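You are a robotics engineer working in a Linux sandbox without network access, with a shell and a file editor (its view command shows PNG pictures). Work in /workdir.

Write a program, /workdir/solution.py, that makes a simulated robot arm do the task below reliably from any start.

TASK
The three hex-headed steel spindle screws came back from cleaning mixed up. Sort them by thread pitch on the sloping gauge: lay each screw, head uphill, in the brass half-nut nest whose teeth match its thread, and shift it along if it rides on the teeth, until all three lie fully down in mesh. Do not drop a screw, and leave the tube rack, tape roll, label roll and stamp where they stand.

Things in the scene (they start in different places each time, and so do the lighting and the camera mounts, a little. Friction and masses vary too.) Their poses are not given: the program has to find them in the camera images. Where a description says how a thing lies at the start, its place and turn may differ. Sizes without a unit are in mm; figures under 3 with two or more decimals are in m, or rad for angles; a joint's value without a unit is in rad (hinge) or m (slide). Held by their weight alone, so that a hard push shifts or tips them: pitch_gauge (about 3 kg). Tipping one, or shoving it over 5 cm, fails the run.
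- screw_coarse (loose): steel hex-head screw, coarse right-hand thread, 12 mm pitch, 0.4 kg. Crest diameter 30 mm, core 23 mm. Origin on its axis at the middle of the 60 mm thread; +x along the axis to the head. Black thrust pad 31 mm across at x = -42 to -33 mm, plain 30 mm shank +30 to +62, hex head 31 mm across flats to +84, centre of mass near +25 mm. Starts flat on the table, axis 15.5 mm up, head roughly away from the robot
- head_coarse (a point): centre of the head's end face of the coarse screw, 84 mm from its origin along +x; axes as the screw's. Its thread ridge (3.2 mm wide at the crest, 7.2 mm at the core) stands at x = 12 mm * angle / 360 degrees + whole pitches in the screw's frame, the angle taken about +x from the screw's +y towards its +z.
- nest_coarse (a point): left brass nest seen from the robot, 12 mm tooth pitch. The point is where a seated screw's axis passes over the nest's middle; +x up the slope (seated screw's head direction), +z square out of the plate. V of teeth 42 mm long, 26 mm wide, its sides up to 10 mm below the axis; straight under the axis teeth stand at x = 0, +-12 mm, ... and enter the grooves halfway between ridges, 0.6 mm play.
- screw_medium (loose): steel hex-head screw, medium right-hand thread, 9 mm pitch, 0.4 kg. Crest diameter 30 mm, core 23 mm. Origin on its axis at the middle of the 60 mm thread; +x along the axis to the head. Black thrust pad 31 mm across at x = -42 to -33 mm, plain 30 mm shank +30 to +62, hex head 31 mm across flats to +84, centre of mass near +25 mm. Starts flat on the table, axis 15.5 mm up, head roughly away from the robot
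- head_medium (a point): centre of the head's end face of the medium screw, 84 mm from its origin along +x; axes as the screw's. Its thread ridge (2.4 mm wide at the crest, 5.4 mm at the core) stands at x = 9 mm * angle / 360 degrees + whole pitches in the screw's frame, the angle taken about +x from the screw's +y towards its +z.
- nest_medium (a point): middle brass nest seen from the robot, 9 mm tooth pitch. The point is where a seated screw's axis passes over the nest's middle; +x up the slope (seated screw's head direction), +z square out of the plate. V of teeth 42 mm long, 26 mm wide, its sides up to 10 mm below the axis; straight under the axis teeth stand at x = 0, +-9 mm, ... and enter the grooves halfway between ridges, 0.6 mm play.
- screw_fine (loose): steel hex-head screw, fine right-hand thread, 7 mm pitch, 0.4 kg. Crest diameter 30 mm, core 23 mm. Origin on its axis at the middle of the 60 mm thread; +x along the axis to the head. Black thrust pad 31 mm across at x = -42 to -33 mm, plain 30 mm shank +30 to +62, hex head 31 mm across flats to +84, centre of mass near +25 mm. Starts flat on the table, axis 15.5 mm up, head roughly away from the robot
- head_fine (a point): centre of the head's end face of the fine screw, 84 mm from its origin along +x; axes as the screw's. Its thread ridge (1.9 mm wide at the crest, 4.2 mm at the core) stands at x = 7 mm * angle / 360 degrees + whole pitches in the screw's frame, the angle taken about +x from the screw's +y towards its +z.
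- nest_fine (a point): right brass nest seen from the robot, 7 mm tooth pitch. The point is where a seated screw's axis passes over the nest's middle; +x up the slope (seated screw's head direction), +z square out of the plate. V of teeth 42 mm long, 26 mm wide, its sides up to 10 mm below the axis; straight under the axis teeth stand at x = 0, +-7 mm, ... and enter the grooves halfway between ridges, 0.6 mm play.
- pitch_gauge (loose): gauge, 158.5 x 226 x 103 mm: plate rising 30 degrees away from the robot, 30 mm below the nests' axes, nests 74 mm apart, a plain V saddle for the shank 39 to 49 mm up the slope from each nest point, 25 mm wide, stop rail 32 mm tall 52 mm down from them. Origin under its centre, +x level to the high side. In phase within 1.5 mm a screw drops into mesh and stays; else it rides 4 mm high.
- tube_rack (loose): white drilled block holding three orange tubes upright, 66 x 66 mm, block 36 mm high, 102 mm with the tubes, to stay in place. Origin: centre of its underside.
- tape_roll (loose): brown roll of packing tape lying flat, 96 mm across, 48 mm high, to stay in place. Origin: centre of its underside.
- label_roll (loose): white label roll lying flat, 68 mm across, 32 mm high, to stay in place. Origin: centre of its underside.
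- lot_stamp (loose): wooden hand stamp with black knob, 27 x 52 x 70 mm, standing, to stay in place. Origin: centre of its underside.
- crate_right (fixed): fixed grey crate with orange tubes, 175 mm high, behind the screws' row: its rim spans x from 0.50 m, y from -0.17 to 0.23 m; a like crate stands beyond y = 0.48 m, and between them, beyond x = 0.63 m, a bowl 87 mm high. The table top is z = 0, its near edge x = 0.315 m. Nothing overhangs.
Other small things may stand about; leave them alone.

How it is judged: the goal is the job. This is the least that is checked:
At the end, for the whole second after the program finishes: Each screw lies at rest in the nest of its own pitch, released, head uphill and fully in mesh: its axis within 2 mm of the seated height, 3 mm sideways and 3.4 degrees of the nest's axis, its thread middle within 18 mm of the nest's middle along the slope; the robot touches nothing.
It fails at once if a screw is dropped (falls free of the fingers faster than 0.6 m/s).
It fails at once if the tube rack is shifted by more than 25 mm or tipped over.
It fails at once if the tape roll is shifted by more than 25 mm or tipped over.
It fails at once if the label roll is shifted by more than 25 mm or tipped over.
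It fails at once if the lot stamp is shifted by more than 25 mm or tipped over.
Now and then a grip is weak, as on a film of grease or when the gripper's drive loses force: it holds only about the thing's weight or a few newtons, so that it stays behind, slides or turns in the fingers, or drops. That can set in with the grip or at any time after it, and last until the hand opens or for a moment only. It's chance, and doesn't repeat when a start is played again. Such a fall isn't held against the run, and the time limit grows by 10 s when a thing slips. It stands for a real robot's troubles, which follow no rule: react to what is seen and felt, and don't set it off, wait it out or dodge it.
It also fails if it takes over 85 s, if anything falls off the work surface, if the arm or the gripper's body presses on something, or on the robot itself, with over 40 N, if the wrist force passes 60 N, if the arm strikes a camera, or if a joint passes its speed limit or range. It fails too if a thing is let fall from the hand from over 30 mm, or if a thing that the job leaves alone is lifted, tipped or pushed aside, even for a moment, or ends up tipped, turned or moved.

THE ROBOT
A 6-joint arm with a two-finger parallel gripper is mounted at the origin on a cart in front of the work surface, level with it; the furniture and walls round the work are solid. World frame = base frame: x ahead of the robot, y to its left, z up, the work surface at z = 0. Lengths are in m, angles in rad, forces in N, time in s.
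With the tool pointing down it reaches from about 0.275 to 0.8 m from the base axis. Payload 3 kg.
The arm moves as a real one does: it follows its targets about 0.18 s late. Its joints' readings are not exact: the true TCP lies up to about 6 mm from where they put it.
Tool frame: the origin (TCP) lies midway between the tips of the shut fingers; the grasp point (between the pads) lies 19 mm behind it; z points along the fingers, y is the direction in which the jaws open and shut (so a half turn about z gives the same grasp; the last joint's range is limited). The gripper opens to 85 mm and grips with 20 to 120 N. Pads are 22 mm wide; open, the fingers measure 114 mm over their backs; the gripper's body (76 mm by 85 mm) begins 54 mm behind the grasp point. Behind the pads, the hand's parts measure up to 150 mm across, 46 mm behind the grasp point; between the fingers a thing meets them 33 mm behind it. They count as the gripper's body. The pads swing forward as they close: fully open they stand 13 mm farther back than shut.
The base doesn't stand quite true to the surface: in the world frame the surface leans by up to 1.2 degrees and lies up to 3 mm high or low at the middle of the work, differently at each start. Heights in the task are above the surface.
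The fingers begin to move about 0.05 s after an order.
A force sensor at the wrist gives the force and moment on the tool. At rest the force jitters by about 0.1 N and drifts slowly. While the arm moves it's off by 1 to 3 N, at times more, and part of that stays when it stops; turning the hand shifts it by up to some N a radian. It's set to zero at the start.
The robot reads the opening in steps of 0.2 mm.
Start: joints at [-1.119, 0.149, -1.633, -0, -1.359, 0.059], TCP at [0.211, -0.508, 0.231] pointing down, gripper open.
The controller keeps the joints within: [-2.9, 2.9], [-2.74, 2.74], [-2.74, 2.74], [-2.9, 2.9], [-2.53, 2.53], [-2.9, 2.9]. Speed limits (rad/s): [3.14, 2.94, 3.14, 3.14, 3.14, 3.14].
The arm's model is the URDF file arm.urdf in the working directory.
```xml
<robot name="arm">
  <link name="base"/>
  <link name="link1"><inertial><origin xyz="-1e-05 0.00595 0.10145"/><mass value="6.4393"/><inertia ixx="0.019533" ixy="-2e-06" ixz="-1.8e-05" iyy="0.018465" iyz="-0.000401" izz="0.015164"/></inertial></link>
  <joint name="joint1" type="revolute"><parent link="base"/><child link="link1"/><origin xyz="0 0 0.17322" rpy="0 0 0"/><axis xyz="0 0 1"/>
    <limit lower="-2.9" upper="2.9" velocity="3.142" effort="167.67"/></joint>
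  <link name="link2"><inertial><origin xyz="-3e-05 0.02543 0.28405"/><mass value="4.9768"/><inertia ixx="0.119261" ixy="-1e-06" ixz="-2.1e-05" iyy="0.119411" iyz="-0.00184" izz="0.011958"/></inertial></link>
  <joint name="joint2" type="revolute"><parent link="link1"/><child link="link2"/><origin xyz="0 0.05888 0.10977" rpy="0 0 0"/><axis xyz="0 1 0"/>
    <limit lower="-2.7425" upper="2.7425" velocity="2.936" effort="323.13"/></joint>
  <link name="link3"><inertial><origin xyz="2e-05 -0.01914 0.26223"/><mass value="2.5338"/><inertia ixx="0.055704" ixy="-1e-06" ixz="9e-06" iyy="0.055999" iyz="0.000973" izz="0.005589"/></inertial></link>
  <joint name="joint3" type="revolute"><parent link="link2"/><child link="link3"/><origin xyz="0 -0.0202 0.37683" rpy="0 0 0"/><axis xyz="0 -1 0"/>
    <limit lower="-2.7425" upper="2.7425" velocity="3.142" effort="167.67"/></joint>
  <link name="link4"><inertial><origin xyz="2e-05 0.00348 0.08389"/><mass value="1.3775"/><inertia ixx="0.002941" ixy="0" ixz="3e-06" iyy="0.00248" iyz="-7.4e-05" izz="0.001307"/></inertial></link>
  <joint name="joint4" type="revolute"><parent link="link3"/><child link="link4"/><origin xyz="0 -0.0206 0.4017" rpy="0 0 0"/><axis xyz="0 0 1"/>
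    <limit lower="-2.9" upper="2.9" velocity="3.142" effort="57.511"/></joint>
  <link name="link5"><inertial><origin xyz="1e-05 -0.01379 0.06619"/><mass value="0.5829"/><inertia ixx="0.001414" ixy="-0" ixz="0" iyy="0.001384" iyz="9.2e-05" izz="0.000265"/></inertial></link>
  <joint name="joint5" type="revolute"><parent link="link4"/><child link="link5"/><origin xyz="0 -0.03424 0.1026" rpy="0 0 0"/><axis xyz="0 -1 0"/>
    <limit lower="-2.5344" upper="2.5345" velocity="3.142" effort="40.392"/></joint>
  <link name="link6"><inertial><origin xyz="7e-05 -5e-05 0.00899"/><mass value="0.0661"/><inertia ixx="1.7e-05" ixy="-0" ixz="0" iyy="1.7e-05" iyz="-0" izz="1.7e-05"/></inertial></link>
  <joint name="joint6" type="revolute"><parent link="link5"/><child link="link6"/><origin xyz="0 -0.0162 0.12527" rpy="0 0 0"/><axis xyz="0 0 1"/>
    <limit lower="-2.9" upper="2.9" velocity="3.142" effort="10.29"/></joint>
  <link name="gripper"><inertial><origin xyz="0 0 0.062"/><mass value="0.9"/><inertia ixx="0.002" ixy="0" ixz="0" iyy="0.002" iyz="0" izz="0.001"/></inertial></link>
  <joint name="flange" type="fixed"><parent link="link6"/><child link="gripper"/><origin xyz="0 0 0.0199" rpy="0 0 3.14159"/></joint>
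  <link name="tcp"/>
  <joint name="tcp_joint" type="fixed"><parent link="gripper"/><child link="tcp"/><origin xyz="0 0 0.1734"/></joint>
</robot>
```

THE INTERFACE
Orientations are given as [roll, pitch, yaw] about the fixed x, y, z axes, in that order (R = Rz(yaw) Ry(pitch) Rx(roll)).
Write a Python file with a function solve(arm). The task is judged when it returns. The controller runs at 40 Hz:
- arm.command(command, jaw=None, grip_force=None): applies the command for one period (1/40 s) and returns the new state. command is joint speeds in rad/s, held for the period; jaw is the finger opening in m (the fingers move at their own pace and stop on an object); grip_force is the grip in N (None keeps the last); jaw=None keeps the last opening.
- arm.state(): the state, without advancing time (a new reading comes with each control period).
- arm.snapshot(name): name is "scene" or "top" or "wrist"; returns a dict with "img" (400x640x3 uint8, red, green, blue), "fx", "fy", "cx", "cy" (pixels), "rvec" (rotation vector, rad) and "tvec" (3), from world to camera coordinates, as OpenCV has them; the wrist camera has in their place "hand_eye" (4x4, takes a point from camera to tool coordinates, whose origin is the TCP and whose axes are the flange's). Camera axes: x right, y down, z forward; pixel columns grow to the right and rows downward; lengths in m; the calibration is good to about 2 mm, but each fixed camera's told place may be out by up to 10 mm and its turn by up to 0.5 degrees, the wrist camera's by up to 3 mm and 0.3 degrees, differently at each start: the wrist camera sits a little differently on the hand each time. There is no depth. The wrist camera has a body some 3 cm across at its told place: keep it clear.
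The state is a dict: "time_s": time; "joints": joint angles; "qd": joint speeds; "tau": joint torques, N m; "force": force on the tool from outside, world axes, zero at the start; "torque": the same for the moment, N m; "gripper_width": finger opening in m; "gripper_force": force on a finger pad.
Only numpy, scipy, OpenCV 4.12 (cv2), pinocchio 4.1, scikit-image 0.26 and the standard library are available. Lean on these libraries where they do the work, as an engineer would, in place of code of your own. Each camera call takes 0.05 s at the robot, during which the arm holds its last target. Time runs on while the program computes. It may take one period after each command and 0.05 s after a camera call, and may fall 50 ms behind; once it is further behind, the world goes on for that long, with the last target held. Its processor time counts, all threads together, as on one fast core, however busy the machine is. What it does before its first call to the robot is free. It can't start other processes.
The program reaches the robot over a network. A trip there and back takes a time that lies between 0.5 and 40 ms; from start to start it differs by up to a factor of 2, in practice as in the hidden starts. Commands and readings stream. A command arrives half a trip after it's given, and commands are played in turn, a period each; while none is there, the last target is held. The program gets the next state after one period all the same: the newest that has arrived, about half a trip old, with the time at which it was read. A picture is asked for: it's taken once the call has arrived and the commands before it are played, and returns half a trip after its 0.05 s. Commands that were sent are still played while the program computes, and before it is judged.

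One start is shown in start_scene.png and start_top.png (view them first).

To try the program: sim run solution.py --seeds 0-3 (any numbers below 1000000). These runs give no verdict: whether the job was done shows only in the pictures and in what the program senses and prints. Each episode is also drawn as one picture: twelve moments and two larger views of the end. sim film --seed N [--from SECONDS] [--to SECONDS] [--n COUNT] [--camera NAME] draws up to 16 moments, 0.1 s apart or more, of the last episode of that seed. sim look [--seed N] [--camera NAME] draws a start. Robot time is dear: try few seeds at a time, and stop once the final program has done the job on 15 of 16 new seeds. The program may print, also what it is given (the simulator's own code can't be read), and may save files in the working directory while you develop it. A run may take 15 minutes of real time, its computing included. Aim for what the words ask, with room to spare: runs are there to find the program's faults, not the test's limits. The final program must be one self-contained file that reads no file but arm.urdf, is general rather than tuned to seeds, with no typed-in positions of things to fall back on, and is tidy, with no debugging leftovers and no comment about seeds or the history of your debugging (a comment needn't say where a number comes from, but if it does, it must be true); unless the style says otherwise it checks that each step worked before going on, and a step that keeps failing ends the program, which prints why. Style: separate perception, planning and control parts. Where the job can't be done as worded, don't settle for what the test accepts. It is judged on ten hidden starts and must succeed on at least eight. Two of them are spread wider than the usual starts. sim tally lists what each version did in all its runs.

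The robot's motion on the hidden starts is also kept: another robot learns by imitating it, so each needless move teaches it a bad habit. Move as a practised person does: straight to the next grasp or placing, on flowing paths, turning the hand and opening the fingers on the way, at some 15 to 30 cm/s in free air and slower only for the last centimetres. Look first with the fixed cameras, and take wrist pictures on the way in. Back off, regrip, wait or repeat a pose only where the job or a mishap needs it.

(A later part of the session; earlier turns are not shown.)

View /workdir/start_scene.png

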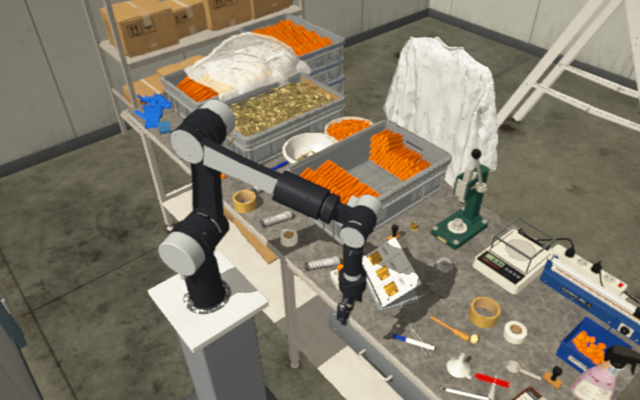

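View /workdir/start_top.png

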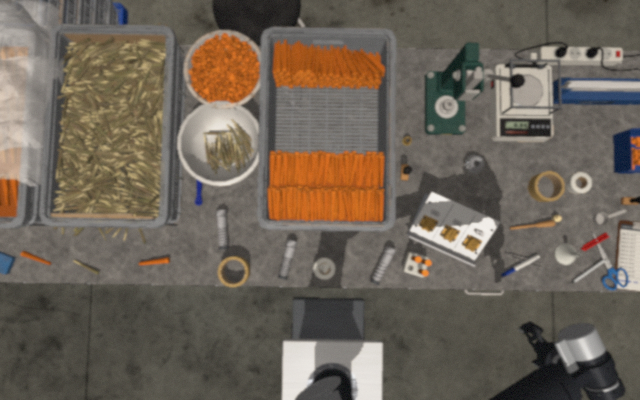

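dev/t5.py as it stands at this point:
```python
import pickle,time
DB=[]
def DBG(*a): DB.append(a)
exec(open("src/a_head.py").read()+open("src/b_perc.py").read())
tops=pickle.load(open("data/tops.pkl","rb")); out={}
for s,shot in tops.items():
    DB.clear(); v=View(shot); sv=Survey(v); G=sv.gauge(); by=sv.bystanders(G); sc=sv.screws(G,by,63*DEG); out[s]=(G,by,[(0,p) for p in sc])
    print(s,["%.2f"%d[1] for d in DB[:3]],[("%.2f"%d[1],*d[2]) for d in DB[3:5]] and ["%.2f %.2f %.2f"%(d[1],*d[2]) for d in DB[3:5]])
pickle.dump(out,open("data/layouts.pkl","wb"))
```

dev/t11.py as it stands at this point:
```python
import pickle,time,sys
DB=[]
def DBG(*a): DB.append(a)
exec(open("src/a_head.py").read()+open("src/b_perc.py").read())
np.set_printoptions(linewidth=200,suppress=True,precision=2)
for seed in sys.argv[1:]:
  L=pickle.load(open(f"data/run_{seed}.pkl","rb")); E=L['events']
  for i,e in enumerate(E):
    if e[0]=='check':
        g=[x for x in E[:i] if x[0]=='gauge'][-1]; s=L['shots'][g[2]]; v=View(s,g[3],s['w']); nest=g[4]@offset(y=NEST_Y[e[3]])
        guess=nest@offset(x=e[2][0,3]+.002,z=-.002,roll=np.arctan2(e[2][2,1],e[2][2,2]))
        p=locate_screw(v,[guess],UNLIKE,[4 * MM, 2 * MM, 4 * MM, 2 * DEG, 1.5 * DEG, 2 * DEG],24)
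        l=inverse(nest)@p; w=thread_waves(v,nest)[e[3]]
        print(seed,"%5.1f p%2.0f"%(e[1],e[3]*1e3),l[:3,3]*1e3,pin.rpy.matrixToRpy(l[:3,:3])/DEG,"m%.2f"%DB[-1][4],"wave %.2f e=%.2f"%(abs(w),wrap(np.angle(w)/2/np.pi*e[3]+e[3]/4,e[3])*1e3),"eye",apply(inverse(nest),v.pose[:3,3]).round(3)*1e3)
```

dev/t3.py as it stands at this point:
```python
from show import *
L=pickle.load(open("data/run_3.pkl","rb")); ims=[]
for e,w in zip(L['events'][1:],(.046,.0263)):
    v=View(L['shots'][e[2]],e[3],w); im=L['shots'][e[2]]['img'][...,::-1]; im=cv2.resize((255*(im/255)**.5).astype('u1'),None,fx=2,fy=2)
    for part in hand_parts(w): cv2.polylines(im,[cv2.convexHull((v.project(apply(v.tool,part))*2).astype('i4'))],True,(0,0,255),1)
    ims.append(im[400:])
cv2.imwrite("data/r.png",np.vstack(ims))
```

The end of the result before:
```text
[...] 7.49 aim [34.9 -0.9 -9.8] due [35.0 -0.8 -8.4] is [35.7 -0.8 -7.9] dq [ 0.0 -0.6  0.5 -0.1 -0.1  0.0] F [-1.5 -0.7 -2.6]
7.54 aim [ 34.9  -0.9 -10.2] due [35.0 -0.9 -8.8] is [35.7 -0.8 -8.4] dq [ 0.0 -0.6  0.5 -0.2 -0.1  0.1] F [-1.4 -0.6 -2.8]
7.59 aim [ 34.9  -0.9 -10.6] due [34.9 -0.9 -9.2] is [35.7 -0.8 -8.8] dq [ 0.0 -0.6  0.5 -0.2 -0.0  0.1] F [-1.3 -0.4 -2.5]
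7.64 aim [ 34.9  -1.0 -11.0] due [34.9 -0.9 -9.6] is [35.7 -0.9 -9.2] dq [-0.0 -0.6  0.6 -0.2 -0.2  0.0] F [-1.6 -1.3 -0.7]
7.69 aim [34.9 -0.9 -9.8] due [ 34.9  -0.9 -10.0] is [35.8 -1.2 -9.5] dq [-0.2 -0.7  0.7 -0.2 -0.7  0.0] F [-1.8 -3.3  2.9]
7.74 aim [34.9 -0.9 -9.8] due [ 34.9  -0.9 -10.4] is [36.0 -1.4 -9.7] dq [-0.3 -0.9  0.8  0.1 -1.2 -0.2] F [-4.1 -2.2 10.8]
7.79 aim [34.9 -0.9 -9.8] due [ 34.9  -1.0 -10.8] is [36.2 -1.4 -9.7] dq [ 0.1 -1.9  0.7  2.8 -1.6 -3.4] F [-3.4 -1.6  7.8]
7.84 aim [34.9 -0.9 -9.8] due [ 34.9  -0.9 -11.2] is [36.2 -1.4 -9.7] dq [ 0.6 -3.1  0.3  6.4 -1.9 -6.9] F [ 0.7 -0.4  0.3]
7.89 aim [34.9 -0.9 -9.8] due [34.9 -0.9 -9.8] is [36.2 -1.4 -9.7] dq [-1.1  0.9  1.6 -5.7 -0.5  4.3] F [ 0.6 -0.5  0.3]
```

```bash
cd /workdir; cat > dev/t12.py <<'E'
import pickle,time,sys,glob
def DBG(*a): pass
exec(open("src/a_head.py").read()+open("src/b_perc.py").read())
np.set_printoptions(linewidth=200,suppress=True,precision=2)
def pad_edges(opening):
    gap=opening/MM/2; tip=-(57 - np.sqrt(57 ** 2 - (gap - 5) ** 2))
    rows=[]
    for side in(-1,1):
        y=side*gap
        rows+=[edge_line((-9,y,tip),(10,y,tip),(0,0,1),12,DARKER),edge_line((-11,y,tip-2),(-11,y,tip-24),(-1,0,0),10,DARKER),
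          edge_line((11,y,tip-3),(11,y,tip-30),(1,0,0),10,DARKER),edge_line((11,y+side*.5,tip),(11,y+side*5,tip),(0,0,1),5,DARKER)]
    return np.vstack(rows)
ims=[]
for seed in sys.argv[1:]:
  L=pickle.load(open(f"data/run_{seed}.pkl","rb")); out=[]
  for n,s in enumerate([s for s in L['shots'] if s['name']=='wrist' and s['w']>.039][:9]):
    v=View(s,np.eye(4),s['w']); e=pad_edges(s['w'])
    p,m=fit_edges(v,np.eye(4),e,[3*MM]*3+[.01*DEG]*3,(8,5,3,2))
    print(seed,"w%.0f"%(s['w']*1e3),p[:3,3]*1e3,"%.2f"%m)
    if n in(0,2):
      z=4; im=cv2.resize((255*(s['img'][...,::-1]/255.)**.6).astype('u1'),None,fx=z,fy=z,interpolation=cv2.INTER_CUBIC)
      for q in (v.project(apply(p,e[:,:3]))+.5)*z-.5: cv2.circle(im,tuple(np.round(q*16).astype(int)),20,(0,0,255),-1,cv2.LINE_AA,4)
      out.append(im[225*z:335*z,215*z:515*z] if n==0 else im[225*z:335*z,275*z:465*z])
  ims.append(np.hstack(out))
cv2.imwrite("data/r.png",np.vstack(ims))
E
python dev/t12.py 1 2 3 5 12
```

View /workdir/data/r.png

```text
1 w85 [ 1.53 -2.09  2.17] 0.54
1 w46 [ 1.   -2.03  1.7 ] 0.59
1 w46 [ 0.75 -2.06  1.52] 0.58
1 w44 [ 0.78 -2.13  0.79] 0.61
1 w46 [-0.08 -1.98 -1.14] 0.55
1 w46 [ 2.35 -2.05  1.71] 0.62
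1 w44 [ 0.57 -2.06  1.05] 0.61
1 w46 [ 0.81 -2.02  1.68] 0.58
1 w46 [ 1.48 -2.02  1.66] 0.66
2 w85 [-0.18  0.39  2.83] 0.66
2 w46 [-0.65  0.39  1.66] 0.62
2 w46 [-1.16  0.38  1.52] 0.59
2 w44 [-1.15  0.4  -0.91] 0.55
3 w85 [2.68 0.02 1.39] 0.58
3 w46 [2.15 0.09 0.76] 0.66
3 w46 [1.9  0.11 0.68] 0.58
3 w44 [ 1.95  0.04 -0.82] 0.57
3 w46 [ 1.69  0.07 -0.13] 0.57
3 w46 [2.32 0.07 0.56] 0.59
3 w44 [ 1.47  0.1  -1.36] 0.55
3 w46 [1.6  0.14 0.25] 0.65
3 w46 [2.42 0.1  0.83] 0.59
5 w85 [3.72 0.63 3.62] 0.61
5 w46 [4.34 0.63 2.76] 0.64
5 w46 [3.53 0.67 2.  ] 0.58
5 w46 [3.77 0.63 2.47] 0.58
5 w46 [3.75 0.64 2.48] 0.58
5 w44 [3.23 0.62 1.39] 0.62
5 w46 [3.64 0.68 2.79] 0.58
5 w46 [3.98 0.64 2.96] 0.61
5 w44 [3.53 0.67 0.1 ] 0.55
12 w85 [ 2.99 -0.28  0.83] 0.59
12 w46 [ 2.69 -0.22 -0.01] 0.61
12 w46 [ 2.61 -0.24  0.06] 0.61
12 w44 [ 2.87 -0.31 -0.83] 0.53
12 w40 [ 2.16 -0.26 -1.93] 0.57
12 w46 [ 2.53 -0.25 -0.16] 0.61
```

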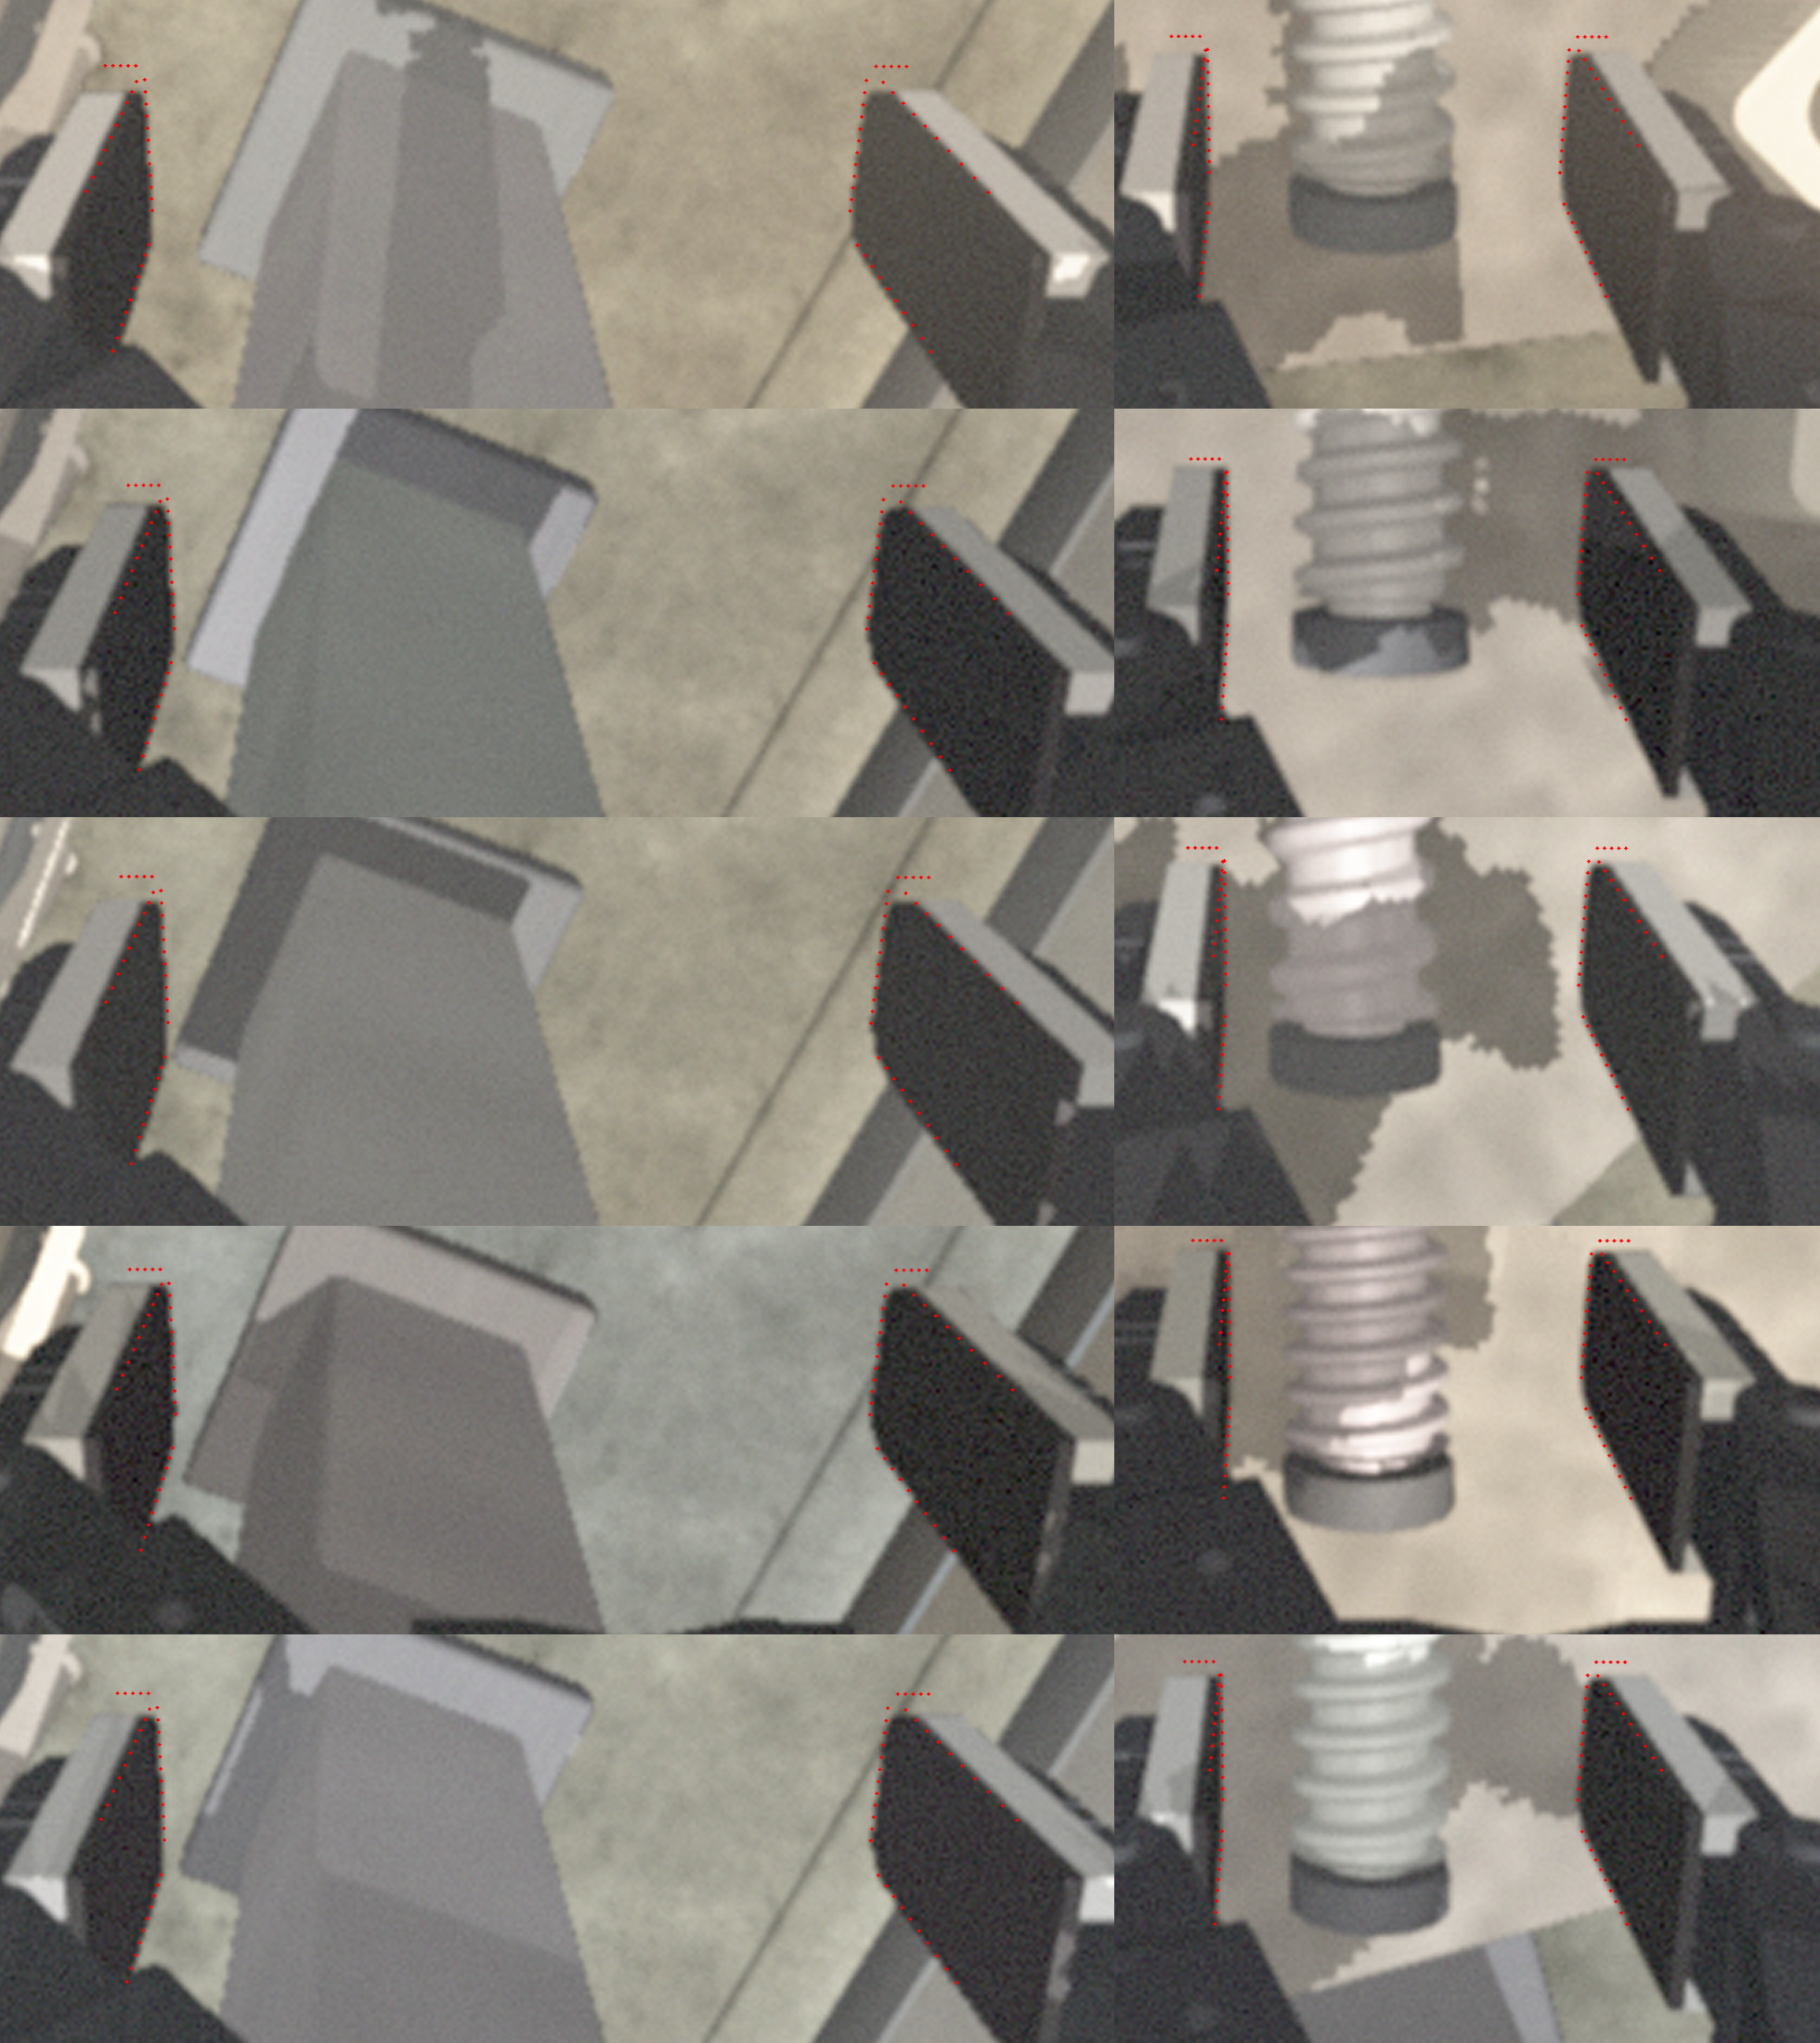

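```bash
cd /workdir; cat > dev/t12.py <<'E'
import pickle,time,sys,glob
def DBG(*a): pass
exec(open("src/a_head.py").read()+open("src/b_perc.py").read())
np.set_printoptions(linewidth=200,suppress=True,precision=2)
def pad_edges(opening,t,a=11):
    gap=opening/MM/2; tip=-(57 - np.sqrt(57 ** 2 - (gap - 5) ** 2))
    rows=[]
    for side in(-1,1):
        y=side*gap
        rows+=[edge_line((-8,y,tip),(8,y,tip),(0,0,1),16,DARKER),edge_line((-a,y,tip-3),(-a,y,tip-20),(-1,0,0),10,DARKER)]
        if t is not None: rows+=[edge_line((a,y+side*t,tip-4),(a,y+side*t,tip-32),(0,side,0),10,DARKER)]
    return np.vstack(rows)
S={}
for f in sorted(glob.glob("data/run_*.pkl")):
    L=pickle.load(open(f,"rb")); S[f[9:-4]]=[s for s in L['shots'] if s['name']=='wrist' and s['w']>.045][:3]
for k in(0,20):
    d=pickle.load(open(f"data/s{k}.pkl","rb")); 
    try: S["s%d"%k]=[dict(d['wrist'],w=.085425)]
    except Exception as e: print(type(d),e)
for t in(None,1.2,1.6,2.):
  print("t",t)
  for seed,ss in S.items():
    o=""
    for s in ss:
      v=View(s,np.eye(4),s['w']); e=pad_edges(s['w'],t)
      p,m=fit_edges(v,np.eye(4),e,[3*MM]*3+[.01*DEG]*3,(8,5,3,2)); o+=" w%.0f %-20s %.2f"%(s['w']*1e3,p[:3,3]*1e3,m)
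    print("%4s"%seed,o)
E
python dev/t12.py
```

```text
t None
   1  w85 [ 0.35 -2.01  2.28]  1.00 w46 [ 0.39 -2.04  1.64]  1.00 w46 [ 0.38 -2.04  1.71]  1.00
  12  w85 [ 2.38 -0.26  0.86]  1.00 w46 [ 2.47 -0.2   0.33]  1.00 w46 [ 2.42 -0.23  0.32]  1.00
   2  w85 [-0.89  0.37  2.92]  1.00 w46 [-0.6   0.4   2.15]  1.00 w46 [-1.01  0.4   2.28]  1.00
   3  w85 [1.62 0.08 1.44]     1.00 w46 [1.79 0.12 1.  ]     1.00 w46 [1.71 0.14 0.94]     1.00
   5  w85 [3.42 0.66 3.84]     0.98 w46 [3.5  0.7  2.97]     1.00 w46 [3.61 0.69 2.96]     0.98
  s0  w85 [-0.09  0.96  2.05]  1.00
 s20  w85 [1.55 0.16 1.65]     1.00
t 1.2
   1  w85 [ 0.46 -2.03  2.25]  1.00 w46 [ 0.64 -2.08  1.64]  1.00 w46 [ 0.69 -2.1   1.5 ]  1.00
  12  w85 [ 2.51 -0.27  0.86]  1.00 w46 [ 2.67 -0.27  0.21]  1.00 w46 [ 2.67 -0.29  0.17]  1.00
   2  w85 [-0.74  0.33  2.88]  1.00 w46 [-0.56  0.35  2.04]  1.00 w46 [-0.62  0.34  2.14]  1.00
   3  w85 [1.79 0.08 1.43]     1.00 w46 [1.86 0.06 0.85]     1.00 w46 [1.85 0.06 0.69]     1.00
   5  w85 [3.57 0.64 3.78]     0.99 w46 [3.76 0.63 2.71]     1.00 w46 [3.79 0.63 2.84]     0.99
  s0  w85 [0.09 0.97 2.03]     1.00
 s20  w85 [1.72 0.11 1.6 ]     1.00
t 1.6
   1  w85 [ 0.1  -1.98  2.32]  1.00 w46 [ 0.04 -1.99  1.79]  1.00 w46 [ 0.1  -2.03  1.7 ]  1.00
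  12  w85 [ 2.17 -0.22  0.88]  1.00 w46 [ 2.1  -0.17  0.44]  1.00 w46 [ 2.12 -0.2   0.47]  1.00
   2  w85 [-1.09  0.38  2.93]  1.00 w46 [-1.03  0.4   2.25]  1.00 w46 [-1.19  0.41  2.26]  1.00
   3  w85 [1.45 0.11 1.48]     1.00 w46 [1.4  0.15 1.1 ]     1.00 w46 [1.35 0.17 1.05]     1.00
   5  w85 [3.22 0.69 3.89]     1.00 w46 [3.18 0.75 3.04]     1.00 w46 [3.18 0.73 3.09]     0.99
  s0  w85 [-0.28  1.01  2.12]  1.00
 s20  w85 [1.36 0.16 1.69]     1.00
t 2.0
   1  w85 [-0.25 -2.01  2.28]  1.00 w46 [-0.64 -1.92  2.  ]  1.00 w46 [-0.5  -2.    1.78]  1.00
  12  w85 [ 1.86 -0.24  0.88]  0.99 w46 [ 1.5  -0.14  0.47]  1.00 w46 [ 1.52 -0.18  0.45]  1.00
   2  w85 [-1.53  0.44  3.  ]  1.00 w46 [-1.65  0.46  2.36]  1.00 w46 [-1.74  0.46  2.46]  1.00
   3  w85 [1.08 0.09 1.47]     0.99 w46 [0.73 0.2  1.25]     1.00 w46 [0.72 0.22 1.22]     1.00
   5  w85 [2.86 0.72 3.92]     0.99 w46 [2.57 0.79 3.18]     1.00 w46 [2.68 0.75 3.1 ]     0.99
  s0  w85 [-0.58  0.98  2.09]  0.93
 s20  w85 [0.99 0.16 1.68]     0.99
```

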